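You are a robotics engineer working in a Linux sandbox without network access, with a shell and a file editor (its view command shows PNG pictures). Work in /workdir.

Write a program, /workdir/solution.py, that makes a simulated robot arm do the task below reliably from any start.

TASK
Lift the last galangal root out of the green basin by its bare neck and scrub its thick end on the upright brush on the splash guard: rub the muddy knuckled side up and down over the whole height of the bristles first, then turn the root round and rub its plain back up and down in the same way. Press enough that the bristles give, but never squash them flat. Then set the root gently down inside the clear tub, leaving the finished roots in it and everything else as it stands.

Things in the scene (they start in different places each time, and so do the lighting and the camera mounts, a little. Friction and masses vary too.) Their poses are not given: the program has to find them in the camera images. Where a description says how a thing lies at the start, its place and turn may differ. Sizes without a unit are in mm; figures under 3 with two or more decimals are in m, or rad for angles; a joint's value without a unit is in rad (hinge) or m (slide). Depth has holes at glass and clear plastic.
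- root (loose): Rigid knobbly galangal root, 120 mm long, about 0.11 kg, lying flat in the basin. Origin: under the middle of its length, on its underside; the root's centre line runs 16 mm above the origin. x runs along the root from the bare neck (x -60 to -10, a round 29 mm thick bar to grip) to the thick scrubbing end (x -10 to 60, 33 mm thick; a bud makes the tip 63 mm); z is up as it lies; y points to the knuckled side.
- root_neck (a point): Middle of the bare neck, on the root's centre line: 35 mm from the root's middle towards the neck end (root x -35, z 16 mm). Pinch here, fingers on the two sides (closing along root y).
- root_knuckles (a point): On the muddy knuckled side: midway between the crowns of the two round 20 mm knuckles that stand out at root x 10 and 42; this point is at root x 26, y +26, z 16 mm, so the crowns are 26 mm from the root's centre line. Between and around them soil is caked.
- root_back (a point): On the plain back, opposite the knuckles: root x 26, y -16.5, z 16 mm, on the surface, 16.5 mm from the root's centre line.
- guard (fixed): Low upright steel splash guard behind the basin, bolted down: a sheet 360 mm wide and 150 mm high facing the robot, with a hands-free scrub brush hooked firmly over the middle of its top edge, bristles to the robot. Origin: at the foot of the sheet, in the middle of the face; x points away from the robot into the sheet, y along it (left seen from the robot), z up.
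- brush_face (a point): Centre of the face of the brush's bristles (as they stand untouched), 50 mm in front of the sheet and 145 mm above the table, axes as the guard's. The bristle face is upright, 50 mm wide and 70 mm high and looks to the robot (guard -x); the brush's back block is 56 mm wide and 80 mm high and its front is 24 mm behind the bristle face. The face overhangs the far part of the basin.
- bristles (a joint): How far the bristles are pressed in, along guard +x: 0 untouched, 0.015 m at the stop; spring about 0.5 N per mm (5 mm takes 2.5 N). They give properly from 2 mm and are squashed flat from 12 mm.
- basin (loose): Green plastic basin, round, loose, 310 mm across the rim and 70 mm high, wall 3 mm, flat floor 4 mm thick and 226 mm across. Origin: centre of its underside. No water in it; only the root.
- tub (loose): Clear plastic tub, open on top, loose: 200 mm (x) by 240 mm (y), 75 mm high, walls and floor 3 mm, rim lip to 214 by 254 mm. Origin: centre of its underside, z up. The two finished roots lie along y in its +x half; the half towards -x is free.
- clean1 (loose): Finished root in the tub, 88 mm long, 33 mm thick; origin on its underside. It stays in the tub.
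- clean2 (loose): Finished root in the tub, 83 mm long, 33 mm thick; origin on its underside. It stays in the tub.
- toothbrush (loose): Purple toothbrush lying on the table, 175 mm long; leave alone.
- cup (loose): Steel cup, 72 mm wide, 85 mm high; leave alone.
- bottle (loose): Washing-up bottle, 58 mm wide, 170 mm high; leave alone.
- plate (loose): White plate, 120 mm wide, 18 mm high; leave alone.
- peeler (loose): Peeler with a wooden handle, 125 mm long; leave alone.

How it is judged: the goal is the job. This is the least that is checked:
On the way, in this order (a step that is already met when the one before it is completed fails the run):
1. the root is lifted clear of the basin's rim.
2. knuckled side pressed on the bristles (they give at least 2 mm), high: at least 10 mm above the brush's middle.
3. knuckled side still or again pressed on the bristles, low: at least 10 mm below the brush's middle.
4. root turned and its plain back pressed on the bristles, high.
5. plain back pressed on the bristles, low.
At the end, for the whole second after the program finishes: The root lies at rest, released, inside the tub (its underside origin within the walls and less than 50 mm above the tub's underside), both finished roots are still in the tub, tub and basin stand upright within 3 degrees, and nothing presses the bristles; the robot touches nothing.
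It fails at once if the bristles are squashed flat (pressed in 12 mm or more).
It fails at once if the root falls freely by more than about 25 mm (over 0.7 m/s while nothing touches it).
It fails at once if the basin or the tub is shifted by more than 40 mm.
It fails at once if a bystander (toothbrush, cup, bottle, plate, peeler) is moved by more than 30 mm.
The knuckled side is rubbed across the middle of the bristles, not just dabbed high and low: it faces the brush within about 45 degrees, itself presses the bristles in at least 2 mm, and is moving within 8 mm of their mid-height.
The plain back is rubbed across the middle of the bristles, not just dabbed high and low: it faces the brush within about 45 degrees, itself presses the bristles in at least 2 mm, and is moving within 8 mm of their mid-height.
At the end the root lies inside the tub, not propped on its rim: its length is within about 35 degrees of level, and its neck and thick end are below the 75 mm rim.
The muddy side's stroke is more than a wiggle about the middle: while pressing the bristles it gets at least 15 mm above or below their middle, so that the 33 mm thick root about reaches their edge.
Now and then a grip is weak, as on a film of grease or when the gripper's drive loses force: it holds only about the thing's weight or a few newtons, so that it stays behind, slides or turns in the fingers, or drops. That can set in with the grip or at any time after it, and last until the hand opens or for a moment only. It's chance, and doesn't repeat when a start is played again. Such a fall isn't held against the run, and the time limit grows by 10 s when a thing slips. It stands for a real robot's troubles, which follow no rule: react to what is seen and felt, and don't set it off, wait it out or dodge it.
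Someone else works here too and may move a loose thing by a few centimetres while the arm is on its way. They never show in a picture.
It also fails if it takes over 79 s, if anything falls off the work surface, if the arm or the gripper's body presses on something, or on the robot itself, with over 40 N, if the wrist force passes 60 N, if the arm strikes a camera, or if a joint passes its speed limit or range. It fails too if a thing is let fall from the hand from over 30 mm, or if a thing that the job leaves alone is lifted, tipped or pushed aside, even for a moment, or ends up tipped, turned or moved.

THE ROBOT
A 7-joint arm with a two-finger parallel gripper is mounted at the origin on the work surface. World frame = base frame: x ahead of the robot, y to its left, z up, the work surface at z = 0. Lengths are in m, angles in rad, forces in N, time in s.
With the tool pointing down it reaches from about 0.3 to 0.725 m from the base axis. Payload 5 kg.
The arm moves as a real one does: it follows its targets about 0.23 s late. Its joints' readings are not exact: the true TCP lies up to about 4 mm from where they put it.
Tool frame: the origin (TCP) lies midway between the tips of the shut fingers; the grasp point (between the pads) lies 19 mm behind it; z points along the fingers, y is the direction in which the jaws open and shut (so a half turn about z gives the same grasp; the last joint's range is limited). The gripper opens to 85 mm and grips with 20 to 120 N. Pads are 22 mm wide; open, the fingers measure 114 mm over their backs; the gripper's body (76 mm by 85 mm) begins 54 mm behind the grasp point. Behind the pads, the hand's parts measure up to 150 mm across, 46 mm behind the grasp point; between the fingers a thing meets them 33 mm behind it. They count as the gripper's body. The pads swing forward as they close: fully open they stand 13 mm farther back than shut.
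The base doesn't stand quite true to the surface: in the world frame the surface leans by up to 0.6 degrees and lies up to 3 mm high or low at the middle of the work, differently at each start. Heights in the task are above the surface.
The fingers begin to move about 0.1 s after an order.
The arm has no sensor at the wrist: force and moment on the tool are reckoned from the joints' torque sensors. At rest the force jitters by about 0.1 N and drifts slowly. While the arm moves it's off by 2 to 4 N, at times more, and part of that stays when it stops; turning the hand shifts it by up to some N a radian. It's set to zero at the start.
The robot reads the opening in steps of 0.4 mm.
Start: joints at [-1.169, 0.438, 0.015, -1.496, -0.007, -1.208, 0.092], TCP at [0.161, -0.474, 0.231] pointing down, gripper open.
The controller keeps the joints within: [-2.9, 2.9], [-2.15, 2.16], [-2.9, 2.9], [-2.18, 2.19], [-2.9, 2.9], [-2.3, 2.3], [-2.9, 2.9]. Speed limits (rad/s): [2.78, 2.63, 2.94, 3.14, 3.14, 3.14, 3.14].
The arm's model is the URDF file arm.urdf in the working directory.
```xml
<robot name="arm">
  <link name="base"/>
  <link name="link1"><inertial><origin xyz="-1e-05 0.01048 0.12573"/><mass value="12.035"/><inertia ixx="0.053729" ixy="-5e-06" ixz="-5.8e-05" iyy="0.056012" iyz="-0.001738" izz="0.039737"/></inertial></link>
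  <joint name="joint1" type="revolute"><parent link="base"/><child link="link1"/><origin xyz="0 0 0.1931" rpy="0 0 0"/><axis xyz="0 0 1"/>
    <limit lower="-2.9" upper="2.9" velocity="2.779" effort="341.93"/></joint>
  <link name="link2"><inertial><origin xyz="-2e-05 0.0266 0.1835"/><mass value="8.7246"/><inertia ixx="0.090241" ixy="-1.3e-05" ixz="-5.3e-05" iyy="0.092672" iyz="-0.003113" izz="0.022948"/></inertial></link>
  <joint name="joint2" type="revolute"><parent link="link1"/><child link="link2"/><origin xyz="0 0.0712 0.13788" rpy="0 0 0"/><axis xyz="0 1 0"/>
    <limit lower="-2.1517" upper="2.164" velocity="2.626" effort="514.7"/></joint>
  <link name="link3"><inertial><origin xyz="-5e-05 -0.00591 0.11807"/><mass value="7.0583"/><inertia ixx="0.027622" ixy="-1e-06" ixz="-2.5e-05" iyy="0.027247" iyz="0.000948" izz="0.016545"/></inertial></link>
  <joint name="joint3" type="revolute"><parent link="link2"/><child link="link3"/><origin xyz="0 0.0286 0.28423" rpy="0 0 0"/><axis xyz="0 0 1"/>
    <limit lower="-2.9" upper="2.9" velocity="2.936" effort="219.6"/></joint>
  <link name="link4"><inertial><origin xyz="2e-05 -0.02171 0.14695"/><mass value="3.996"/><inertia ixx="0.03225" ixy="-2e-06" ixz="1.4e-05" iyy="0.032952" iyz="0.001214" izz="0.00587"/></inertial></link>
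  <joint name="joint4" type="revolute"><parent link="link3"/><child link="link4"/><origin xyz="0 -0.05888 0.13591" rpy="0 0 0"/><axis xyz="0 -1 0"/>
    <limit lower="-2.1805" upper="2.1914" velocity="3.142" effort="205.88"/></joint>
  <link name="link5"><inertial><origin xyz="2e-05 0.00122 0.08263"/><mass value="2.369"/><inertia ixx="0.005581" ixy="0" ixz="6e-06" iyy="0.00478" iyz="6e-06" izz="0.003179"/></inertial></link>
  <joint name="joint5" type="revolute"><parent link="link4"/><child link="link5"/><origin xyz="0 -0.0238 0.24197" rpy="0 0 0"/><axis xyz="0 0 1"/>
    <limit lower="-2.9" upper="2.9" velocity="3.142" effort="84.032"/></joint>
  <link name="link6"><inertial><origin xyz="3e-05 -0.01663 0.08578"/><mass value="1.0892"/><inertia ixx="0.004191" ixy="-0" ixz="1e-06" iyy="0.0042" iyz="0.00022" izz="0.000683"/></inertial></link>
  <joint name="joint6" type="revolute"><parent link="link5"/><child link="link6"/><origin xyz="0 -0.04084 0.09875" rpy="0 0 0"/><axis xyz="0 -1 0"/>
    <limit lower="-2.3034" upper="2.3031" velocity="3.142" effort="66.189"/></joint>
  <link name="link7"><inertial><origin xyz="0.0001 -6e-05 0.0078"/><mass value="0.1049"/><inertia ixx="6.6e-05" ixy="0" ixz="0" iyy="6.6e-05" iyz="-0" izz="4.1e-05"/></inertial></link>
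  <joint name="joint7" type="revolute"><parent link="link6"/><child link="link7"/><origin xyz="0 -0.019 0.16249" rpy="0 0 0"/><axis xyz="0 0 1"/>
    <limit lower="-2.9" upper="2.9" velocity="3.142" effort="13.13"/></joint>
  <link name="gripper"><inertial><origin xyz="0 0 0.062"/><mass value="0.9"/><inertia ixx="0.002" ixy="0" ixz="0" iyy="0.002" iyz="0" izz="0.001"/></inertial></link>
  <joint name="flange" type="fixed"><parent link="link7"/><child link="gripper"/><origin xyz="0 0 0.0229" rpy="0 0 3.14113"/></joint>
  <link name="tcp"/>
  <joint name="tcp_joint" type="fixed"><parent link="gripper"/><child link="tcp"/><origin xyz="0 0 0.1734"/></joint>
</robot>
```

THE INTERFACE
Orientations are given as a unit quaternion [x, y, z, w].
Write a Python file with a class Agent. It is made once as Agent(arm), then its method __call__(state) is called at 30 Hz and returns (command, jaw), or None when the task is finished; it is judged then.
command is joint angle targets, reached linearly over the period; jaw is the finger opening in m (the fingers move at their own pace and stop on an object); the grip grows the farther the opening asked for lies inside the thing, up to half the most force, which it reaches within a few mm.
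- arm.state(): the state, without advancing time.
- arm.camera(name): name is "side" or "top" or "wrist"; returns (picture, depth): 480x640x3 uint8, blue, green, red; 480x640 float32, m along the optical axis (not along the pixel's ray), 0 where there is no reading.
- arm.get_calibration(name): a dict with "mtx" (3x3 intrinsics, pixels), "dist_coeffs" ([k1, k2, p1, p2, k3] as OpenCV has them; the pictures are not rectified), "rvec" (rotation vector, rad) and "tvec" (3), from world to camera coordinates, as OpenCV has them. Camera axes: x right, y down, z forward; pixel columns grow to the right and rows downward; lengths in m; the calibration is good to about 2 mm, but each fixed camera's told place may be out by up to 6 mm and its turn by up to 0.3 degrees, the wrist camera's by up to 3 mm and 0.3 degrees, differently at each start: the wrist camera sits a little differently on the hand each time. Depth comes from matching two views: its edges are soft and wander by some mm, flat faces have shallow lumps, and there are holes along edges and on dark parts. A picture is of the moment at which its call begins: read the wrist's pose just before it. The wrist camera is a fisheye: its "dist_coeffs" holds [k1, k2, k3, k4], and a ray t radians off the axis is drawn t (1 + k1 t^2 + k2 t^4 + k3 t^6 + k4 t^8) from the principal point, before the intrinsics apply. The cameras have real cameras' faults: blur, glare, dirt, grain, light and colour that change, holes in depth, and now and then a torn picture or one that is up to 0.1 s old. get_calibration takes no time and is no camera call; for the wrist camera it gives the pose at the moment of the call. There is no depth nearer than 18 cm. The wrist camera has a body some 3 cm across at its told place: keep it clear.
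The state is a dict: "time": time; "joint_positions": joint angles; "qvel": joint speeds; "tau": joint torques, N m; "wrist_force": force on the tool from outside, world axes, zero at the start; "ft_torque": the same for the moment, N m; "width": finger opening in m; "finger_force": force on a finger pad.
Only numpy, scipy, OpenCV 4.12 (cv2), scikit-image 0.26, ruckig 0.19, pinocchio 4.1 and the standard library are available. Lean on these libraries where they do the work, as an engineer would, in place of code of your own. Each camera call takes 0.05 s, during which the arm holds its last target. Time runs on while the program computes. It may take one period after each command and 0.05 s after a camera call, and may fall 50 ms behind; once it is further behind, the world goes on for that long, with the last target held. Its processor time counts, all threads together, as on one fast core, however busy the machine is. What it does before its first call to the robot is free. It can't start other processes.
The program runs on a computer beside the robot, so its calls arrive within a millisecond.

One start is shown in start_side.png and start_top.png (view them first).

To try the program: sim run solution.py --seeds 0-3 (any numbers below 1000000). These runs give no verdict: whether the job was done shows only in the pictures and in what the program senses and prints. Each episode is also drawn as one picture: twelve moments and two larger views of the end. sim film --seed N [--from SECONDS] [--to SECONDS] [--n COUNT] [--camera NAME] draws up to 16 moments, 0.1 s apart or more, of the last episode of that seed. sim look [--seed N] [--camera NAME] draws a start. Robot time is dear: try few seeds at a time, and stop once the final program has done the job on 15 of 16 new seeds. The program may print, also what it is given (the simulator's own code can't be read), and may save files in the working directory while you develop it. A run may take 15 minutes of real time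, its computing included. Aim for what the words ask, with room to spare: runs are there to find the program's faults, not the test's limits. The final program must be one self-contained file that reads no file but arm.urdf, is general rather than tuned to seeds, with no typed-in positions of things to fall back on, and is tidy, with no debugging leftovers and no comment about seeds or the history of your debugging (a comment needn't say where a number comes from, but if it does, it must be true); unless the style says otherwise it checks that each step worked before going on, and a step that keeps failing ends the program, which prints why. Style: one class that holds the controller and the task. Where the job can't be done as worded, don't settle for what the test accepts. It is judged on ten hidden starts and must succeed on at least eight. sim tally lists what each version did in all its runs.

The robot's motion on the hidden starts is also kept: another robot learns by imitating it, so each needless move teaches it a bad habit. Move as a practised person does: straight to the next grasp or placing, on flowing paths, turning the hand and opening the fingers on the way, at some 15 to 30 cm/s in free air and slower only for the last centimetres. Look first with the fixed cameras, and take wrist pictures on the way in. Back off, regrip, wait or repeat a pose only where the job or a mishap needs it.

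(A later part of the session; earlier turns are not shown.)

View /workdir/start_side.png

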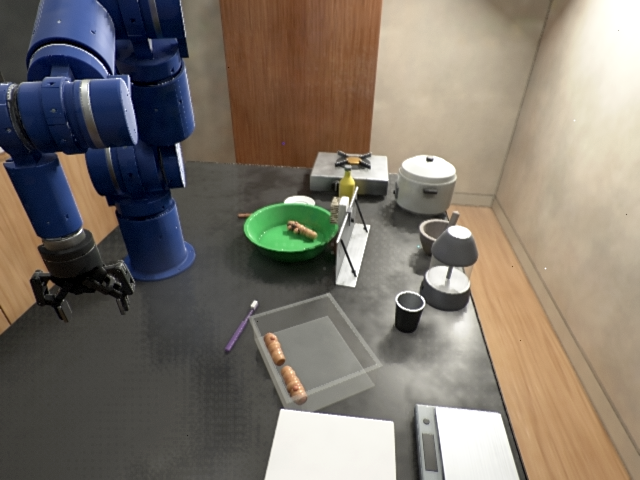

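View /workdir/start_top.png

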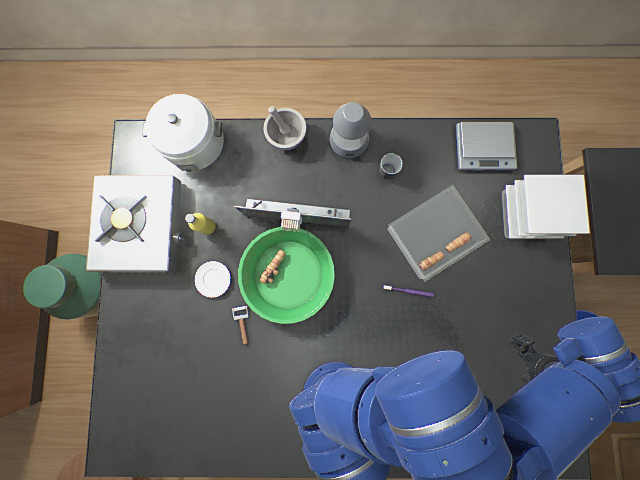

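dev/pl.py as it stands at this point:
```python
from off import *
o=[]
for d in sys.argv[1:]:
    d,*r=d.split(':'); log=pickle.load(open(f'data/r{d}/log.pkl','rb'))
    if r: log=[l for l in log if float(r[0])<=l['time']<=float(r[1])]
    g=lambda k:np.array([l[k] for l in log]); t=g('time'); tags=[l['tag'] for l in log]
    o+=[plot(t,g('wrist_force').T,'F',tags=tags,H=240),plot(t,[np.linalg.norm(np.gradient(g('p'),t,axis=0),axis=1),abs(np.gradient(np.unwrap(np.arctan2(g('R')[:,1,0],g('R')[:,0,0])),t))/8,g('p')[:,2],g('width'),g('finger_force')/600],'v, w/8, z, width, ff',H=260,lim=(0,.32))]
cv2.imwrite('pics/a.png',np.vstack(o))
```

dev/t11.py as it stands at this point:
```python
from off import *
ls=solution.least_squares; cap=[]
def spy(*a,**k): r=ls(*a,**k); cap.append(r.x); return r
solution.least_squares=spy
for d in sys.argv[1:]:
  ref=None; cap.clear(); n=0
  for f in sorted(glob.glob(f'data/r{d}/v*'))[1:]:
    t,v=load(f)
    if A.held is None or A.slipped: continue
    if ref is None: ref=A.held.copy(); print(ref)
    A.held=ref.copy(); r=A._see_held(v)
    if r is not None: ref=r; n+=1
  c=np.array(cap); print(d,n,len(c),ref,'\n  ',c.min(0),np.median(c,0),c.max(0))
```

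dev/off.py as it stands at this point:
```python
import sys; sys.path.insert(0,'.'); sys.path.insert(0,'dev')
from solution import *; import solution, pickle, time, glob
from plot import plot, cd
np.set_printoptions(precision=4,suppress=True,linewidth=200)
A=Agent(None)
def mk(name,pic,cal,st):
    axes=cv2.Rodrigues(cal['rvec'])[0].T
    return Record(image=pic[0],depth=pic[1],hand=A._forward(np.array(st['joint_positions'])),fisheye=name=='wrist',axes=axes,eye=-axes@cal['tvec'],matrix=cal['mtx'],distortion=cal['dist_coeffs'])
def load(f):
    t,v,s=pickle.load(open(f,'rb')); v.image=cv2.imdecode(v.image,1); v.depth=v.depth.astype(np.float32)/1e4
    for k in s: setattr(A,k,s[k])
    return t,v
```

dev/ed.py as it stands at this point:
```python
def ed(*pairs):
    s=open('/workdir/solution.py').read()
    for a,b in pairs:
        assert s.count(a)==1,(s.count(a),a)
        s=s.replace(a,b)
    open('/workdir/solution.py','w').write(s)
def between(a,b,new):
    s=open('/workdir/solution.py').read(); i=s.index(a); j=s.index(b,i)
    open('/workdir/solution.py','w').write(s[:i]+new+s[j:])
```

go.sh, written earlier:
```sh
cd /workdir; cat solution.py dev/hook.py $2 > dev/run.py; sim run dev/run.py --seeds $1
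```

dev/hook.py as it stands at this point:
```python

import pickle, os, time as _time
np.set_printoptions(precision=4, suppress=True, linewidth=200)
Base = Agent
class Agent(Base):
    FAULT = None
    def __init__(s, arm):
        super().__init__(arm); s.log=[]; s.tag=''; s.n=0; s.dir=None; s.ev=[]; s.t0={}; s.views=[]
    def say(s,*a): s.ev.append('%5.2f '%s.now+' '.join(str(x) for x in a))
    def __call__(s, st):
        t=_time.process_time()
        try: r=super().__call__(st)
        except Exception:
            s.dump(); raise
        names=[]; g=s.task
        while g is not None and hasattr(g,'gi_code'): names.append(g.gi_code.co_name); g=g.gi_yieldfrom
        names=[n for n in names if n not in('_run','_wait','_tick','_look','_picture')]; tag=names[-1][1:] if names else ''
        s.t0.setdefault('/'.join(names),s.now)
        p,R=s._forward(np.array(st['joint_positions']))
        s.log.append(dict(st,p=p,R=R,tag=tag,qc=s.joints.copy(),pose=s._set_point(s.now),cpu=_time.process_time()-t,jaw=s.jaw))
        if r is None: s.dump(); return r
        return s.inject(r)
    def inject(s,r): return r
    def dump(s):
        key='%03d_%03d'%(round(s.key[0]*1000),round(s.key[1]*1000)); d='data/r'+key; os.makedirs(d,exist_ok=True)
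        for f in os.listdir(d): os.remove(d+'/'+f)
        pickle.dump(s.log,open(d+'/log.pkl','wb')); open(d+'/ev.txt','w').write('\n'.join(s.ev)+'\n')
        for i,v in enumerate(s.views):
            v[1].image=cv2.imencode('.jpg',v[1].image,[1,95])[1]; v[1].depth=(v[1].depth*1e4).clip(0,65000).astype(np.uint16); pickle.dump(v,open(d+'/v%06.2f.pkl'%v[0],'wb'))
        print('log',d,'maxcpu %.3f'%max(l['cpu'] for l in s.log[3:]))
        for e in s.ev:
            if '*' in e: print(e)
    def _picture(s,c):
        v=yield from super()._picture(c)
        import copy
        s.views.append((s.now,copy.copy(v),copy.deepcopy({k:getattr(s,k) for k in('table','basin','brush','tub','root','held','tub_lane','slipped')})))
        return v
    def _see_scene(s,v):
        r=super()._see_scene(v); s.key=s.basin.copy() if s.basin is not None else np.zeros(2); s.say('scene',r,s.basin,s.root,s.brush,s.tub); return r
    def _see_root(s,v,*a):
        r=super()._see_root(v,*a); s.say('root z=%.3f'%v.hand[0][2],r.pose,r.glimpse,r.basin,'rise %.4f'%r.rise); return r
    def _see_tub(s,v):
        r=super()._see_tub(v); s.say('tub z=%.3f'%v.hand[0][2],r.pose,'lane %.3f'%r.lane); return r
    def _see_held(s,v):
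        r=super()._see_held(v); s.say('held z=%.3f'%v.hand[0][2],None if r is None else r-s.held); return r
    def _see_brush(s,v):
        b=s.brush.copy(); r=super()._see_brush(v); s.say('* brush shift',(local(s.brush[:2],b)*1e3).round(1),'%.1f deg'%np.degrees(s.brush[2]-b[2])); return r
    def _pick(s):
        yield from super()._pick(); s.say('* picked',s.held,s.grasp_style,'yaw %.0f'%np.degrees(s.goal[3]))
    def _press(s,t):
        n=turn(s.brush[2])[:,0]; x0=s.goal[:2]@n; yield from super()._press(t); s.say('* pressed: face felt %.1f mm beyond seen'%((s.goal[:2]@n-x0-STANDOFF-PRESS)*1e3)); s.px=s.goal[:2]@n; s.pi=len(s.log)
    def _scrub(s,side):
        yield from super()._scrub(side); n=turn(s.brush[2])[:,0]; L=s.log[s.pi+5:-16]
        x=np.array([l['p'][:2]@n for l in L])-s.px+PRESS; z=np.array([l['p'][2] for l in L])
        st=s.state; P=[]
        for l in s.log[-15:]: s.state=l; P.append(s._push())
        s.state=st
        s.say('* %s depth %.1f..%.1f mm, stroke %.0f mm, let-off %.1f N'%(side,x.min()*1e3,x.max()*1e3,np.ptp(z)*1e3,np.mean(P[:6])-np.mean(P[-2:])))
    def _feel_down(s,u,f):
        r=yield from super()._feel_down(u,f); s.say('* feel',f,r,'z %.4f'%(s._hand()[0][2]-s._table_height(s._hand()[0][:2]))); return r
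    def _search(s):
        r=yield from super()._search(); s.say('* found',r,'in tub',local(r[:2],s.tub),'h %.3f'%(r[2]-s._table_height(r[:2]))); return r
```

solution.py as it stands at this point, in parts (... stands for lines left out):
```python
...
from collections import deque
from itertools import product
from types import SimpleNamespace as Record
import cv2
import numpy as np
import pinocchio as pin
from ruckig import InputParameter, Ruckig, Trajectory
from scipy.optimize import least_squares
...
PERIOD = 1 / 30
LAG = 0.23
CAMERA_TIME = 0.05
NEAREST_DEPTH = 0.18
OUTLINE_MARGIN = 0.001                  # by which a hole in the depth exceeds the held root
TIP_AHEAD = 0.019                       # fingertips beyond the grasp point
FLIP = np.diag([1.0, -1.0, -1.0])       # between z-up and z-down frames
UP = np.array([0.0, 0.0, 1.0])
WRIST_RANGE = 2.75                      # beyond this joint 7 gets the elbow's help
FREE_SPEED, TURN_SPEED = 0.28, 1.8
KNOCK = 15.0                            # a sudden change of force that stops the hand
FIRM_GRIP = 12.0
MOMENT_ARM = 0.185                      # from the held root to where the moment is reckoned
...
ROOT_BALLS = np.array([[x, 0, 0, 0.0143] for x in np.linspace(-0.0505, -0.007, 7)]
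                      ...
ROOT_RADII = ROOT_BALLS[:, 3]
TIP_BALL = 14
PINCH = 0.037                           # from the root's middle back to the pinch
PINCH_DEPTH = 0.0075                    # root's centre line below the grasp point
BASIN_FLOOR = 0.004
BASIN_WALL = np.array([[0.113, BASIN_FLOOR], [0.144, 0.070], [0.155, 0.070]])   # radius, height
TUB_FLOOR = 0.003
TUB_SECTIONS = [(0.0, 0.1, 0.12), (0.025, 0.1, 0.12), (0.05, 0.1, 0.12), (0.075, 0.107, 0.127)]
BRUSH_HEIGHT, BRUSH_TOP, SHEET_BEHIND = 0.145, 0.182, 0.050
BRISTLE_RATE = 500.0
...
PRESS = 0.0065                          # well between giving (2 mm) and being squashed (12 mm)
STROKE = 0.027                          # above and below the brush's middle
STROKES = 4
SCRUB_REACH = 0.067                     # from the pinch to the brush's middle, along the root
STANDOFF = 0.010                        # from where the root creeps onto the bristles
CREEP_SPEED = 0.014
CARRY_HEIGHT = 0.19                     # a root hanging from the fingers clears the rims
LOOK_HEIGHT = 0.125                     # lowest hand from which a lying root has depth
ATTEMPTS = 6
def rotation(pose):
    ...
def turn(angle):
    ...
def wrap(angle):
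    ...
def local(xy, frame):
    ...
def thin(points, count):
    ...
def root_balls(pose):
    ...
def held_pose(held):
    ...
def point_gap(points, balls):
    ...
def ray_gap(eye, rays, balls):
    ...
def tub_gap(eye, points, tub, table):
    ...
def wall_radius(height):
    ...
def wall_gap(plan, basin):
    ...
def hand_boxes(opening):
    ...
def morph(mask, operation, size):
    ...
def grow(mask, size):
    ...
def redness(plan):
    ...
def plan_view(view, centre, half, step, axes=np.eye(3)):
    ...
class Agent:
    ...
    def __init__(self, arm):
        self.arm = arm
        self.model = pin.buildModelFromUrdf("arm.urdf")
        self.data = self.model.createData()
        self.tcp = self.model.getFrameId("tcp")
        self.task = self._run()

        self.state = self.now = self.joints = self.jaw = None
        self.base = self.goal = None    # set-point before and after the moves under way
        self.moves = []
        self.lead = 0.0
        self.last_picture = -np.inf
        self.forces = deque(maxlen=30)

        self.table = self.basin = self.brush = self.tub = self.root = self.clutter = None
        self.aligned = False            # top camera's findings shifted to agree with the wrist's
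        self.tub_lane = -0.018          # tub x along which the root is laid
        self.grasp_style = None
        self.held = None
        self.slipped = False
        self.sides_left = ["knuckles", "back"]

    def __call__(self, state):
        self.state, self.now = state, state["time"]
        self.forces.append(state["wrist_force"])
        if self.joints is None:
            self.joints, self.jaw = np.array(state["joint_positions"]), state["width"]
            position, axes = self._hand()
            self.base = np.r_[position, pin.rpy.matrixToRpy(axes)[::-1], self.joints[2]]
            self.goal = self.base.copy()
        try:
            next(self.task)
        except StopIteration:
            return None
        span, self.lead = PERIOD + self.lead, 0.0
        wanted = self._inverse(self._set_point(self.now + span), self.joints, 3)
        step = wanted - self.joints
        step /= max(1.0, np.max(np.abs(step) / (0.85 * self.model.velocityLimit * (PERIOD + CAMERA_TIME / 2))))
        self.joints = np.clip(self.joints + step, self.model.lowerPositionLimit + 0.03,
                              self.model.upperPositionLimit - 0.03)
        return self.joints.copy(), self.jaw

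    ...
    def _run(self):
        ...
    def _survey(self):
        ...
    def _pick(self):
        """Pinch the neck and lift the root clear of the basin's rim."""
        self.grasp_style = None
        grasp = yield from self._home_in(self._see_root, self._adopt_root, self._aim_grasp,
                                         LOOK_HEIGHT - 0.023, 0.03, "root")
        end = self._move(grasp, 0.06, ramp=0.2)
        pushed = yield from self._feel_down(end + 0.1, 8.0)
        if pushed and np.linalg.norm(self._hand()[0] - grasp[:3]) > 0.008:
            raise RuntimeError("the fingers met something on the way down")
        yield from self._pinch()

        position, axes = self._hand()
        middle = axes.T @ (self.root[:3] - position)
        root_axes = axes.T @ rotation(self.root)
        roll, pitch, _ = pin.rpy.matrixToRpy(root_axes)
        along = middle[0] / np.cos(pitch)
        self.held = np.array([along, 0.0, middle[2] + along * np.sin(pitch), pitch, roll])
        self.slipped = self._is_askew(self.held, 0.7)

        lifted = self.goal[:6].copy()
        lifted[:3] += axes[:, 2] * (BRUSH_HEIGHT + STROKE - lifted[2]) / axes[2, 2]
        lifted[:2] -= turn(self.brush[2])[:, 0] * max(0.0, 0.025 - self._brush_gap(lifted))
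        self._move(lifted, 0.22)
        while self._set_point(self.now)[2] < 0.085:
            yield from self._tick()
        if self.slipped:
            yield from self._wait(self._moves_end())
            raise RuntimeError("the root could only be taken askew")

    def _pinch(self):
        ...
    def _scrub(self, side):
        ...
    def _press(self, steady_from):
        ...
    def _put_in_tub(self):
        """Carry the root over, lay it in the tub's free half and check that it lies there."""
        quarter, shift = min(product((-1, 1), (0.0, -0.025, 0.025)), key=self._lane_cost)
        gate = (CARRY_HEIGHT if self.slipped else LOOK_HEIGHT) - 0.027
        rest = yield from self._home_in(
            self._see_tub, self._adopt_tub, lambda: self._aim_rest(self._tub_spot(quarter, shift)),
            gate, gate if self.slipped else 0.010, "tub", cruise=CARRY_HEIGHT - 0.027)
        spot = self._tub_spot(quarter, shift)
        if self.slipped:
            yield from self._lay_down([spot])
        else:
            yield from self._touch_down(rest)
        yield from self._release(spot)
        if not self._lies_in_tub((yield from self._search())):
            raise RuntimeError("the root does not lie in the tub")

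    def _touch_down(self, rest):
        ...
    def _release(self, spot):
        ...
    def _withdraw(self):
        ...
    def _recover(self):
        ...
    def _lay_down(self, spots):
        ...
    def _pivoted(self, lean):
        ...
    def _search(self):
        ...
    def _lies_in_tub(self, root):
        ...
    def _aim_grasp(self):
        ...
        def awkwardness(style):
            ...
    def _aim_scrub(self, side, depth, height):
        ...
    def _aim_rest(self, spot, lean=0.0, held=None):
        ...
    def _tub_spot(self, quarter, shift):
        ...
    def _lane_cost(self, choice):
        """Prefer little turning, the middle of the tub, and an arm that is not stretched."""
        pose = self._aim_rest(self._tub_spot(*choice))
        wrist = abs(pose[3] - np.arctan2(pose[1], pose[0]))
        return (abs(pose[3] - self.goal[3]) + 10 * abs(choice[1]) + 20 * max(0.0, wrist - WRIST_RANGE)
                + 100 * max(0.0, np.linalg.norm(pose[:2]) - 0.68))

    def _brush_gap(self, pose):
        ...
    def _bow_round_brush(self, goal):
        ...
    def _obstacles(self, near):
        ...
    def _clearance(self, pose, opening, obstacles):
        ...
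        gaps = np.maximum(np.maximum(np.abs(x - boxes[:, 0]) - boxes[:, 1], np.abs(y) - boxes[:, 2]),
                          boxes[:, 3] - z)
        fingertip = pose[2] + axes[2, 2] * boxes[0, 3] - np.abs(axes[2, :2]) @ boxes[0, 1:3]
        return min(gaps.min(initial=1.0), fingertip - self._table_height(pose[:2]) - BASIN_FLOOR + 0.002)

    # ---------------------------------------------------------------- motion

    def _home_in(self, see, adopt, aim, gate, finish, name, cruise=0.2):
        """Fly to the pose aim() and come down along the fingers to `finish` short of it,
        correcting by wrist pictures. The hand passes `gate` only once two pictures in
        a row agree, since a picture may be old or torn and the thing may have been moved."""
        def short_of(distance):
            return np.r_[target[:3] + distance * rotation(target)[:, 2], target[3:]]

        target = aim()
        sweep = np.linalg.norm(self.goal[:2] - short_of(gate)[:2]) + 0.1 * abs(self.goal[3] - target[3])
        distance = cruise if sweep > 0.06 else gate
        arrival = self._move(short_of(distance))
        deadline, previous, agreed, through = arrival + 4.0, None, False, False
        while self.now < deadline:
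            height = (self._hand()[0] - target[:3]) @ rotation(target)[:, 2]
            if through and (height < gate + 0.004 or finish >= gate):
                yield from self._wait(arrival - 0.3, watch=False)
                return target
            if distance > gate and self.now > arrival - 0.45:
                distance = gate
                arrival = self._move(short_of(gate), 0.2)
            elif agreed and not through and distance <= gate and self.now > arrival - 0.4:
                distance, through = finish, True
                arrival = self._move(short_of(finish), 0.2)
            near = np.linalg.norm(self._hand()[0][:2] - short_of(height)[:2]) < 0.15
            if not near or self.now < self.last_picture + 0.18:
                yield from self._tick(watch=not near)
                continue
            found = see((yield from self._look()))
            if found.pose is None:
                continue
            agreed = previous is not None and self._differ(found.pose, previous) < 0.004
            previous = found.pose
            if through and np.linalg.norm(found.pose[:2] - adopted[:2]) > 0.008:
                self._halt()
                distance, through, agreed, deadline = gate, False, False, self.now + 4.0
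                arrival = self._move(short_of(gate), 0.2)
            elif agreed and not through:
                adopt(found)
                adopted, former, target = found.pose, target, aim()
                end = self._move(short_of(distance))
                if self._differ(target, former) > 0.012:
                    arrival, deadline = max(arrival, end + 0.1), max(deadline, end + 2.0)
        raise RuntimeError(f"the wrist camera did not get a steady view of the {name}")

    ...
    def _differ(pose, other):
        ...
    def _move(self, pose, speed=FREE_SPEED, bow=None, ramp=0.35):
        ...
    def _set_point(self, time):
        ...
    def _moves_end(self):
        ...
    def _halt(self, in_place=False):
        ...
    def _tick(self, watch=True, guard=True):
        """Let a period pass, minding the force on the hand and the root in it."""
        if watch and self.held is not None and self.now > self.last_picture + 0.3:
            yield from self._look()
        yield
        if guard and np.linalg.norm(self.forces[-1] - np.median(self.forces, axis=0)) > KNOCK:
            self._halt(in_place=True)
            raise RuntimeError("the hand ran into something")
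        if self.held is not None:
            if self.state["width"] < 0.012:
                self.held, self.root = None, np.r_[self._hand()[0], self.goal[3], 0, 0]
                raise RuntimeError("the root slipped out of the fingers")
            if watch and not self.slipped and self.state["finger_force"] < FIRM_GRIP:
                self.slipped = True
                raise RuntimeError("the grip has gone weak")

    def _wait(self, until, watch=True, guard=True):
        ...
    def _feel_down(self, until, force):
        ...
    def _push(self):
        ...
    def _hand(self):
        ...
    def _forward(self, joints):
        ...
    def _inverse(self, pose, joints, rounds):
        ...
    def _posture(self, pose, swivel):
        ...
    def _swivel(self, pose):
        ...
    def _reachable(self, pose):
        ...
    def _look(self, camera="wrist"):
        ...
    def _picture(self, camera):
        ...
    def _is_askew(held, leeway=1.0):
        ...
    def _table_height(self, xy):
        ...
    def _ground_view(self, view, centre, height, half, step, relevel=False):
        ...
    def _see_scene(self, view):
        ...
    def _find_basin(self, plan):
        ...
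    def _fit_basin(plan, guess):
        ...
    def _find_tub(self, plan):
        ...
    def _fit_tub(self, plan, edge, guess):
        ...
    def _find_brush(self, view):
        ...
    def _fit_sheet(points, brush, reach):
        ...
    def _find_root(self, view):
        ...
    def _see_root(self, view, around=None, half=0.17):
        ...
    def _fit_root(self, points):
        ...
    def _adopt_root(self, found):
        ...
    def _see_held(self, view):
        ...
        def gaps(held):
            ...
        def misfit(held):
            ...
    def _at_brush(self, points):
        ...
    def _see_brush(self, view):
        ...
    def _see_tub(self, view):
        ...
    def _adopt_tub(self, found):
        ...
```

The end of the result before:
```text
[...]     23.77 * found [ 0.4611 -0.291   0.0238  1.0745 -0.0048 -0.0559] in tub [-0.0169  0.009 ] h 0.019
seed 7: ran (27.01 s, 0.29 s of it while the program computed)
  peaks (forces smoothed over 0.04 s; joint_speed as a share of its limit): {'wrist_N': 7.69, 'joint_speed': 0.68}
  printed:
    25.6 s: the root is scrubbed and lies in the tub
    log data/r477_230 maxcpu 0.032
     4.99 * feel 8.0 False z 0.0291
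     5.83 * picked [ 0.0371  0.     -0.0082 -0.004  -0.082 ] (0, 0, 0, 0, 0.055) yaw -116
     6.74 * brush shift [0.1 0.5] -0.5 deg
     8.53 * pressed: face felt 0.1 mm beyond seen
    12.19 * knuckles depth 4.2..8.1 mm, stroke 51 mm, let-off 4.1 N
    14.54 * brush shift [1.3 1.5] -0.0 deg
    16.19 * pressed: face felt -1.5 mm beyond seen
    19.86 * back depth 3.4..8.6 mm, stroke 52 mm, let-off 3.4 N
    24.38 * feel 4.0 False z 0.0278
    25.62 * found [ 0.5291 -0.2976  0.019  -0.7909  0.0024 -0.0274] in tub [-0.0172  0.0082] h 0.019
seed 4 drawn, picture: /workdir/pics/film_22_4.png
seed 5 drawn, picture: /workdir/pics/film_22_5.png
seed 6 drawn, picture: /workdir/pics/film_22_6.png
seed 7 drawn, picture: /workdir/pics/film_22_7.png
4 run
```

```bash
cd /workdir; python dev/pl.py 506_122:19:26 500_021:18:24 477_230
```

View /workdir/pics/a.png

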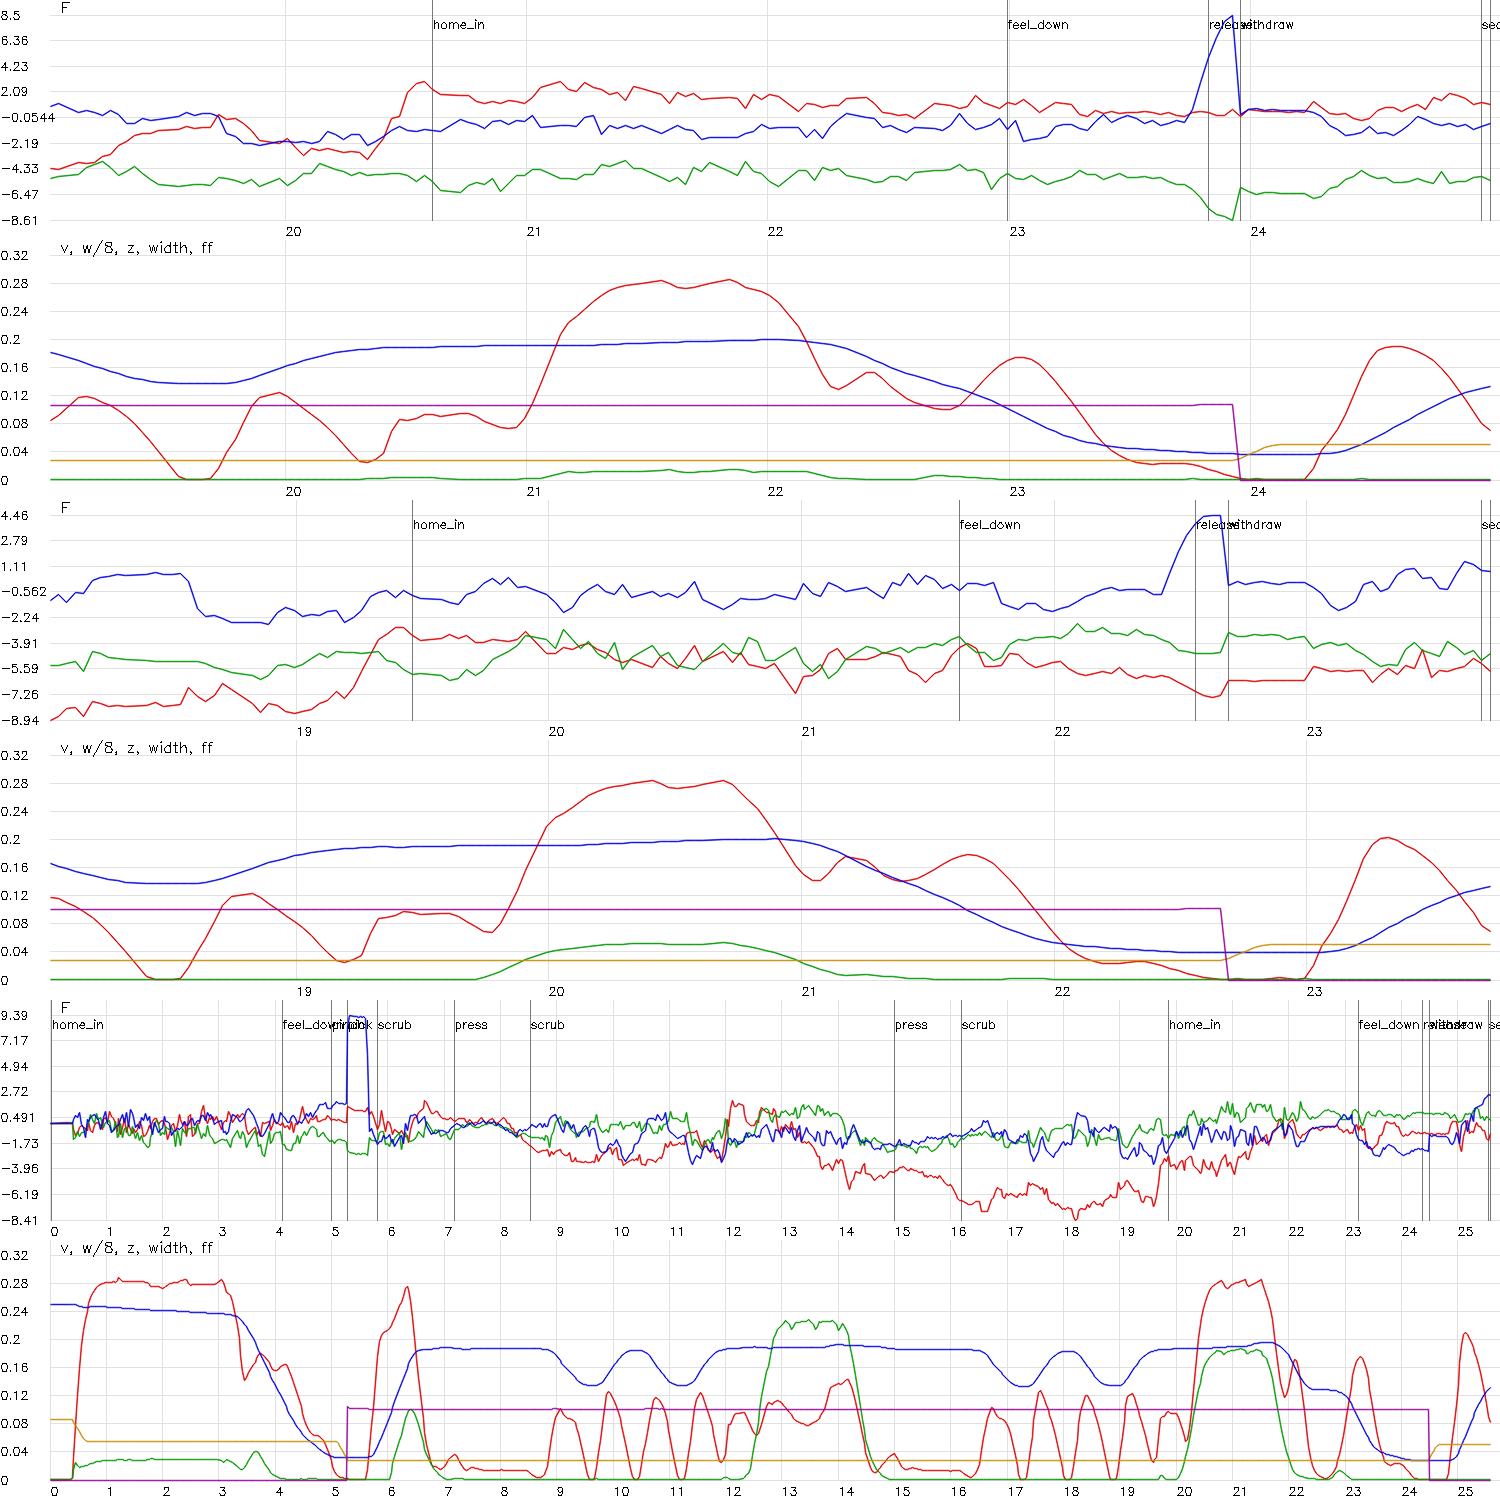

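```bash
cd /workdir; grep -v "None$\|\[0. 0. 0. 0. 0.\]\|root z" data/r506_122/ev.txt data/r500_021/ev.txt -h; grep "tub z" data/r477_230/ev.txt data/r502_225/ev.txt; python dev/t11.py 506_122 500_021 477_230 502_225
```

```text
 0.08 scene True [0.506  0.1218] [0.509  0.1368 0.0198 0.6981 0.     0.    ] [ 0.6509  0.1128 -0.0536] [ 0.4487 -0.206   6.1031]
 4.49 * feel 8.0 False z 0.0291
 5.33 * picked [ 0.0369  0.     -0.0082 -0.0134  0.0252] (0, 0, 0, 0, 0.055) yaw 40
 7.24 * brush shift [-7.9 -1.5] -0.9 deg
 8.97 * pressed: face felt 3.1 mm beyond seen
12.64 * knuckles depth 3.7..8.5 mm, stroke 51 mm, let-off 4.0 N
12.72 held z=0.179 [ 0.     -0.0008  0.      0.161   0.    ]
14.99 * brush shift [5.3 6.5] 0.1 deg
16.94 * pressed: face felt 0.5 mm beyond seen
20.61 * back depth 3.7..8.6 mm, stroke 51 mm, let-off 6.3 N
21.81 tub z=0.197 None lane -0.018
22.09 tub z=0.199 [ 0.4534 -0.2115 -0.0029  6.0771] lane -0.018
22.38 tub z=0.187 [ 0.4548 -0.2098 -0.0029  6.0849] lane -0.018
22.66 tub z=0.148 [ 0.4549 -0.2099 -0.0029  6.0821] lane -0.018
23.82 * feel 4.0 True z 0.0411
25.04 * found [ 0.4386 -0.1997  0.0156  1.3952 -0.017  -0.0382] in tub [-0.0179  0.0068] h 0.018
 0.08 scene True [0.5    0.0211] [0.509  0.0301 0.0228 5.236  0.     0.    ] [ 0.6313  0.016  -0.0269] [ 0.47   -0.3041  5.795 ]
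 4.34 * feel 8.0 False z 0.0293
 5.14 * picked [ 0.0366  0.     -0.0083  0.0014 -0.0485] (0, 0, 0, 0, 0.055) yaw -62
 6.12 * brush shift [-2.1 -1.5] -0.9 deg
 7.92 * pressed: face felt 1.8 mm beyond seen
11.59 * knuckles depth 3.5..8.9 mm, stroke 51 mm, let-off 4.3 N
12.51 held z=0.187 [0.     0.     0.     0.0726 0.    ]
13.94 * brush shift [4.7 2. ] -0.0 deg
15.79 * pressed: face felt 0.3 mm beyond seen
19.46 * back depth 3.5..8.8 mm, stroke 51 mm, let-off 5.9 N
20.66 tub z=0.199 [ 0.4718 -0.3072  0.0054  5.7834] lane -0.018
20.94 tub z=0.201 [ 0.4716 -0.3071  0.0049  5.7772] lane -0.018
21.23 tub z=0.177 [ 0.4716 -0.3071  0.0049  5.7702] lane -0.018
22.56 * feel 4.0 True z 0.0338
23.77 * found [ 0.4611 -0.291   0.0238  1.0745 -0.0048 -0.0559] in tub [-0.0169  0.009 ] h 0.019
data/r477_230/ev.txt:21.48 tub z=0.195 None lane -0.018
data/r477_230/ev.txt:21.76 tub z=0.195 [ 0.5068 -0.3014  0.0001  3.9504] lane -0.018
data/r477_230/ev.txt:22.04 tub z=0.179 [ 0.51   -0.3048  0.0001  3.9624] lane -0.018
data/r477_230/ev.txt:22.32 tub z=0.137 [ 0.5121 -0.3031  0.      3.9041] lane -0.018
data/r477_230/ev.txt:22.61 tub z=0.128 [ 0.5111 -0.3039 -0.      3.9267] lane -0.018
data/r502_225/ev.txt:22.39 tub z=0.193 None lane -0.018
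data/r502_225/ev.txt:22.68 tub z=0.195 [ 0.6386 -0.2489  0.0014  2.0895] lane -0.018
data/r502_225/ev.txt:22.96 tub z=0.176 [ 0.6385 -0.2487  0.0014  2.0739] lane -0.018
data/r502_225/ev.txt:23.24 tub z=0.138 [ 0.6384 -0.2486  0.0015  2.0759] lane -0.018
[ 0.0369  0.     -0.0082 -0.0134  0.0252]
506_122 16 33 [ 0.0369 -0.0008 -0.0082  0.1476  0.0252] 
   [ 0.0368 -0.0011 -0.0083 -0.0296 -0.1583] [ 0.0376 -0.0008 -0.0082  0.135  -0.0665] [ 0.0387  0.0004 -0.0082  0.1571  0.0616]
[ 0.0366  0.     -0.0083  0.0014 -0.0485]
500_021 14 31 [ 0.0366  0.     -0.0083  0.074  -0.0485] 
   [ 0.036  -0.0004 -0.0083 -0.0282 -0.2211] [ 0.0364 -0.0003 -0.0083  0.0689 -0.1068] [ 0.0369  0.     -0.0083  0.1025 -0.0471]
[ 0.0371  0.     -0.0082 -0.004  -0.082 ]
477_230 17 33 [ 0.0371  0.     -0.0082 -0.004  -0.082 ] 
   [ 0.0371  0.     -0.0082 -0.0343 -0.1275] [ 0.0373  0.0003 -0.0082 -0.0074 -0.0811] [ 0.0383  0.0004 -0.0082  0.0153 -0.0499]
[ 0.0368  0.     -0.0083 -0.0016 -0.0595]
502_225 17 34 [ 0.0368  0.0005 -0.0083 -0.0016 -0.0595] 
   [ 0.0373  0.0003 -0.0083 -0.0517 -0.1466] [ 0.0378  0.0007 -0.0083 -0.024  -0.0929] [ 0.0381  0.0008 -0.0083 -0.0018 -0.0572]
```

```bash
cd /workdir; cat > dev/t12.py <<'E'
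from off import *
ls=solution.least_squares; cap=[]
def spy(*a,**k): r=ls(*a,**k); cap.append(r.x); return r
solution.least_squares=spy
for d in sys.argv[1:]:
  o=[]
  for f in sorted(glob.glob(f'data/r{d}/v*'))[1:]:
    t,v=load(f)
    if A.held is None: continue
    cap.clear(); A._see_held(v)
    if cap: o.append('%.1f:%.2f'%(t,cap[0][3]))
  print(d,*o)
E
python dev/t12.py 506_122 500_021; python dev/pl.py 506_122:7:21 500_021:6:20
```

View /workdir/pics/a.png

```text
506_122 5.7:-0.01 6.1:-0.01 6.5:-0.01 6.9:-0.00 7.2:-0.02 9.1:0.00 9.5:-0.03 9.9:0.01 10.3:0.00 10.7:-0.00 11.1:-0.02 11.6:0.03 12.0:0.08 12.7:0.15 13.1:0.15 13.6:0.15 14.0:0.14 14.4:0.14 14.8:0.15 15.0:0.16 15.4:0.15 17.0:0.15 17.4:0.13 17.9:0.14 18.3:0.15 18.7:0.13 19.1:0.14 19.5:0.14 19.9:0.13 20.7:0.15 21.1:0.15 21.5:0.14 21.8:0.14
500_021 5.5:-0.00 5.9:-0.01 6.1:-0.01 8.0:-0.02 8.4:-0.02 8.8:-0.01 9.3:-0.02 9.7:-0.01 10.1:-0.03 10.5:-0.02 10.9:-0.01 11.7:-0.01 12.1:-0.02 12.5:0.07 12.9:0.08 13.3:0.08 13.8:0.07 13.9:0.08 14.4:0.07 15.9:0.09 16.3:0.08 16.7:0.08 17.1:0.10 17.5:0.08 18.0:0.09 18.4:0.10 18.8:0.09 19.5:0.07 20.0:0.07 20.4:0.07 20.7:0.05
```

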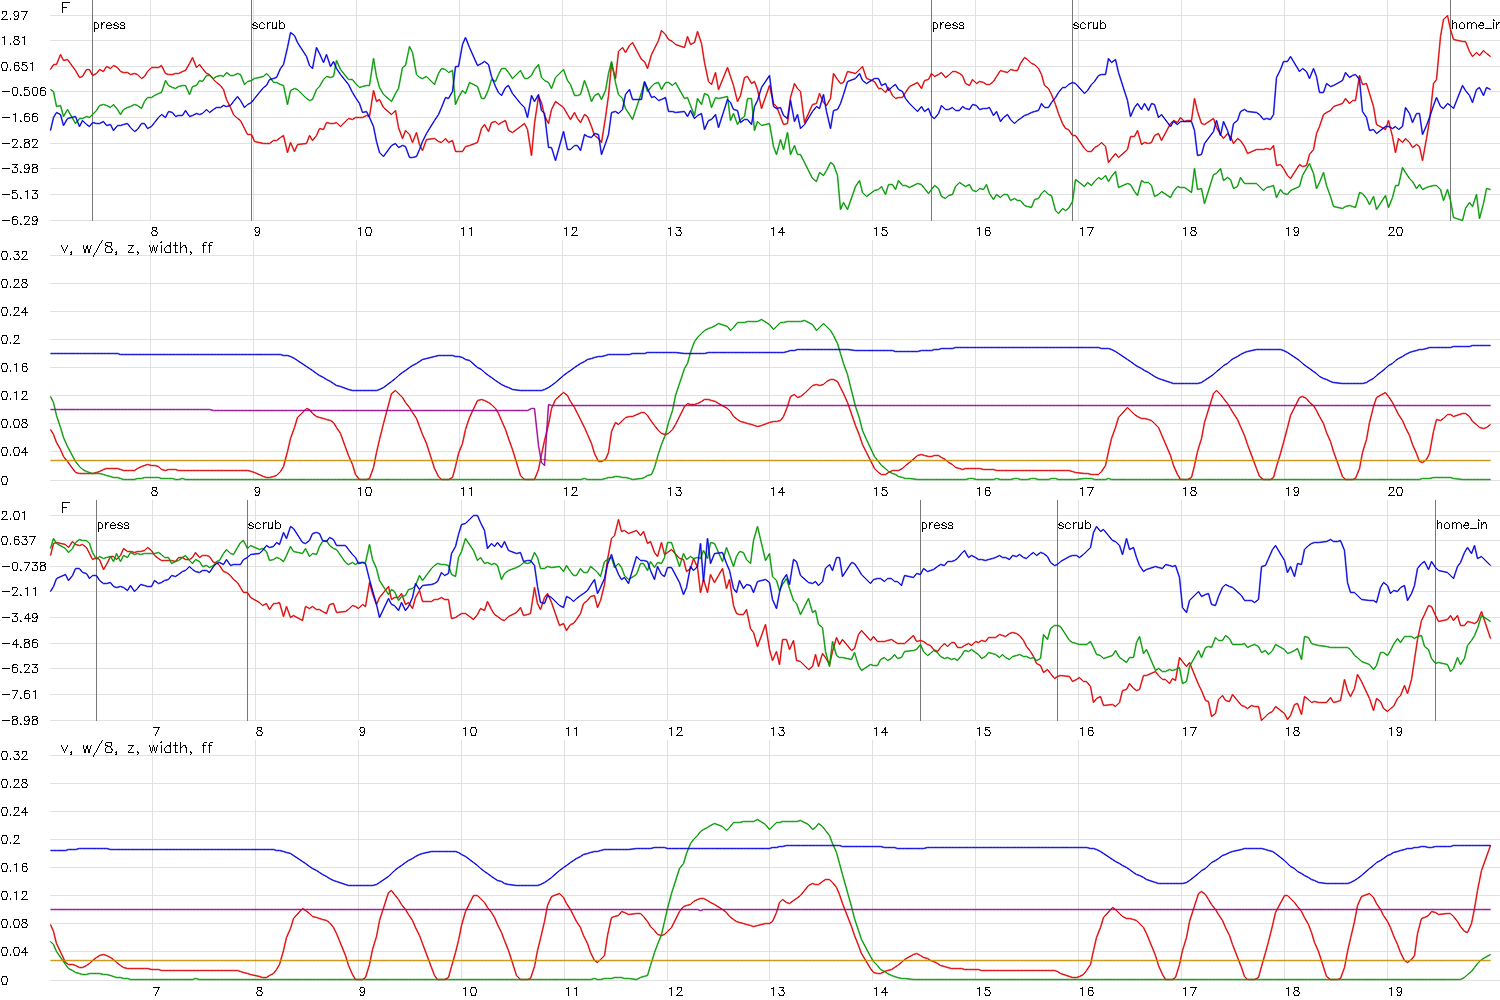

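```bash
cd /workdir; cat > dev/e5.py <<'E'
from ed import *
ed(("""            if watch and not self.slipped and self.state["finger_force"] < FIRM_GRIP:
""","""            if watch and not self.slipped and self.now > self.last_firm + 0.3:
"""),
("""        self.forces.append(state["wrist_force"])
""","""        self.forces.append(state["wrist_force"])
        if state["finger_force"] >= FIRM_GRIP:
            self.last_firm = self.now
"""),
("self.last_picture = -np.inf\n","self.last_picture = self.last_firm = -np.inf\n"),
("""        rest = yield from self._home_in(
            self._see_tub, self._adopt_tub, lambda: self._aim_rest(self._tub_spot(quarter, shift)),
            gate, gate if self.slipped else 0.010, "tub", cruise=CARRY_HEIGHT - 0.027)
""","""
        def aim():
            if self.slipped:
                return self._aim_rest(self._tub_spot(quarter, shift), 0.0, self._pivoted(0.0))
            return self._aim_rest(self._tub_spot(quarter, shift), -self.held[3])

        rest = yield from self._home_in("tub", self._see_tub, self._adopt_tub, aim, 0.008,
                                        CARRY_HEIGHT - 0.027, gate, gate if self.slipped else 0.010)
"""),
("""self._home_in(self._see_root, self._adopt_root, self._aim_grasp,
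                                         LOOK_HEIGHT - 0.023, 0.03, "root")""","""self._home_in("root", self._see_root, self._adopt_root, self._aim_grasp, 0.004,
                                         0.2, LOOK_HEIGHT - 0.027, 0.03)"""),
("def _home_in(self, see, adopt, aim, gate, finish, name, cruise=0.2):","def _home_in(self, name, see, adopt, aim, tolerance, cruise, gate, finish):"),
('''"""Fly to the pose aim() and come down along the fingers to `finish` short of it,
        correcting by wrist pictures. The hand passes `gate` only once two pictures in
        a row agree, since a picture may be old or torn and the thing may have been moved."""''',
'''"""Fly to `cruise` short of the pose aim() and come down along the fingers to `finish`
        short of it, correcting by wrist pictures. The hand passes `gate` only once two pictures
        in a row agree, since a picture may be old or torn and the thing may have been moved."""'''),
("agreed = previous is not None and self._differ(found.pose, previous) < 0.004","agreed = (previous is not None and self._differ(found.pose, previous) < tolerance\n                      and abs(found.pose[2] - previous[2]) < 0.002)"),
("adopted[:2]) > 0.008:","adopted[:2]) > 2 * tolerance:"),
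("pose = self._aim_rest(self._tub_spot(*choice))","pose = self._aim_rest(self._tub_spot(*choice), 0.0, self._pivoted(0.0))"),
)
E
cd dev; python e5.py; cd ..; sed -i "s/'\* feel'/'feel'/; s/'\* brush shift'/'brush shift'/" dev/hook.py; sh dev/go.sh 8-15 | grep -v drawn
```

```text
seed 8: ran (27.82 s, 0.31 s of it while the program computed)
  peaks (forces smoothed over 0.04 s; joint_speed as a share of its limit): {'wrist_N': 6.25, 'joint_speed': 0.67}
  printed:
    26.4 s: the root is scrubbed and lies in the tub
    log data/r493_184 maxcpu 0.054
     5.40 * picked [ 0.037   0.     -0.0082 -0.0075 -0.0686] (0, 0, 0, 0, 0.055) yaw 135
     9.82 * pressed: face felt 1.2 mm beyond seen
    13.48 * knuckles depth 3.9..8.5 mm, stroke 51 mm, let-off 3.8 N
    17.58 * pressed: face felt -0.1 mm beyond seen
    21.25 * back depth 3.4..8.9 mm, stroke 51 mm, let-off 3.8 N
    26.43 * found [ 0.5229 -0.343   0.0203 -0.8749 -0.0066 -0.039 ] in tub [-0.0181 -0.0078] h 0.018
seed 9: ran (27.42 s, 0.33 s of it while the program computed)
  peaks (forces smoothed over 0.04 s; joint_speed as a share of its limit): {'wrist_N': 6.38, 'joint_speed': 0.66}
  printed:
    26.0 s: the root is scrubbed and lies in the tub
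    log data/r481_048 maxcpu 0.044
     5.20 * picked [ 0.0369  0.     -0.0082 -0.0125 -0.0284] (0, 0, 0, 0, 0.055) yaw 121
     9.58 * pressed: face felt 2.4 mm beyond seen
    13.25 * knuckles depth 3.2..9.2 mm, stroke 52 mm, let-off 4.0 N
    17.45 * pressed: face felt 0.5 mm beyond seen
    21.12 * back depth 3.1..9.1 mm, stroke 51 mm, let-off 3.8 N
    26.02 * found [ 0.5507 -0.3645  0.0215  1.4464 -0.0098 -0.0447] in tub [-0.0189 -0.0095] h 0.019
seed 10: ran (25.74 s, 0.31 s of it while the program computed)
  peaks (forces smoothed over 0.04 s; joint_speed as a share of its limit): {'wrist_N': 5.02, 'joint_speed': 0.68}
  printed:
    24.3 s: the root is scrubbed and lies in the tub
    log data/r439_066 maxcpu 0.051
     5.35 * picked [ 0.0372  0.     -0.0082 -0.0084 -0.0319] (0, 0, 0, 0, 0.055) yaw -87
     8.12 * pressed: face felt 1.2 mm beyond seen
    11.78 * knuckles depth 3.4..9.2 mm, stroke 51 mm, let-off 3.3 N
    15.77 * pressed: face felt -0.1 mm beyond seen
    19.43 * back depth 3.0..9.4 mm, stroke 51 mm, let-off 3.5 N
    24.33 * found [ 0.6017 -0.3402  0.0174  0.2422  0.0003  0.0032] in tub [-0.0177 -0.0081] h 0.019
seed 11: ran (26.55 s, 0.28 s of it while the program computed)
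  peaks (forces smoothed over 0.04 s; joint_speed as a share of its limit): {'wrist_N': 8.3, 'joint_speed': 0.67}
  printed:
    25.2 s: the root is scrubbed and lies in the tub
    log data/r500_134 maxcpu 0.029
     5.55 * picked [ 0.0372  0.     -0.0083 -0.0075  0.0147] (0, 0, 0, 0, 0.055) yaw -79
     8.48 * pressed: face felt 1.3 mm beyond seen
    12.15 * knuckles depth 3.7..8.6 mm, stroke 51 mm, let-off 3.9 N
    16.28 * pressed: face felt -0.8 mm beyond seen
    19.95 * back depth 3.4..8.9 mm, stroke 51 mm, let-off 4.0 N
    25.17 * found [ 0.4706 -0.3243  0.0167  1.5744 -0.0025 -0.0374] in tub [-0.0185 -0.0078] h 0.018
seed 12: ran (29.02 s, 0.28 s of it while the program computed)
  peaks (forces smoothed over 0.04 s; joint_speed as a share of its limit): {'wrist_N': 5.96, 'joint_speed': 0.69}
  printed:
    27.6 s: the root is scrubbed and lies in the tub
    log data/r393_303 maxcpu 0.032
     6.02 * picked [ 0.0373  0.     -0.0082 -0.0091 -0.0493] (0, 0, 0, 0, 0.055) yaw 201
    11.35 * pressed: face felt 1.4 mm beyond seen
    15.02 * knuckles depth 3.9..8.3 mm, stroke 52 mm, let-off 4.0 N
    18.92 * pressed: face felt -2.9 mm beyond seen
    22.58 * back depth 3.7..9.3 mm, stroke 51 mm, let-off 2.3 N
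    27.63 * found [ 0.4954 -0.1728  0.0239  2.3573  0.0007 -0.0126] in tub [-0.017   0.0336] h 0.018
seed 13: ran (30.55 s, 0.27 s of it while the program computed)
  peaks (forces smoothed over 0.04 s; joint_speed as a share of its limit): {'wrist_N': 7.25, 'joint_speed': 0.68}
  printed:
    5.8 s: the grip has gone weak
    5.9 s: the root slipped out of the fingers
    29.2 s: the root is scrubbed and lies in the tub
    log data/r469_215 maxcpu 0.038
     5.77 * picked [ 0.0365  0.     -0.0082 -0.0029 -0.0465] (0, 0, 0, 0, 0.055) yaw -34
     6.98 * found [ 0.4799  0.2212  0.0224 -0.5857 -0.0047 -0.0469] in tub [-0.1246  0.4156] h 0.020
     9.78 * picked [ 0.0363  0.     -0.0082 -0.0006 -0.0336] (0, 0, 0, 0, 0.055) yaw -34
    12.73 * pressed: face felt 1.3 mm beyond seen
    16.40 * knuckles depth 3.7..8.4 mm, stroke 52 mm, let-off 3.9 N
    20.60 * pressed: face felt -0.4 mm beyond seen
    24.27 * back depth 3.3..8.7 mm, stroke 52 mm, let-off 3.8 N
    29.17 * found [ 0.451  -0.201   0.0205  1.274  -0.0119 -0.0215] in tub [-0.0177  0.0076] h 0.019
seed 14: ran (26.57 s, 0.28 s of it while the program computed)
  peaks (forces smoothed over 0.04 s; joint_speed as a share of its limit): {'wrist_N': 7.22, 'joint_speed': 0.66}
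  printed:
    25.2 s: the root is scrubbed and lies in the tub
    log data/r459_024 maxcpu 0.035
     4.95 * picked [ 0.0368  0.     -0.0082 -0.0059 -0.0696] (0, 0, 0, 0, 0.055) yaw 83
     8.95 * pressed: face felt 1.5 mm beyond seen
    12.62 * knuckles depth 3.1..9.3 mm, stroke 51 mm, let-off 4.0 N
    16.75 * pressed: face felt -0.5 mm beyond seen
    20.42 * back depth 3.1..9.1 mm, stroke 51 mm, let-off 3.5 N
    25.18 * found [ 0.6005 -0.3244  0.022   1.0863 -0.0124 -0.0439] in tub [-0.0184 -0.0098] h 0.019
seed 15: ran (26.05 s, 0.32 s of it while the program computed)
  peaks (forces smoothed over 0.04 s; joint_speed as a share of its limit): {'wrist_N': 5.06, 'joint_speed': 0.68}
  printed:
    24.6 s: the root is scrubbed and lies in the tub
    log data/r445_140 maxcpu 0.028
     5.50 * picked [ 0.0374  0.     -0.0082  0.004  -0.0617] (0, 0, 0, 0, 0.055) yaw -132
     8.30 * pressed: face felt 0.6 mm beyond seen
    11.97 * knuckles depth 3.6..8.9 mm, stroke 52 mm, let-off 3.9 N
    15.98 * pressed: face felt 0.0 mm beyond seen
    19.65 * back depth 3.2..9.1 mm, stroke 51 mm, let-off 3.5 N
    24.65 * found [ 0.4449 -0.222   0.017   0.0593 -0.0032 -0.0089] in tub [-0.0171  0.0074] h 0.018
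8 run
```

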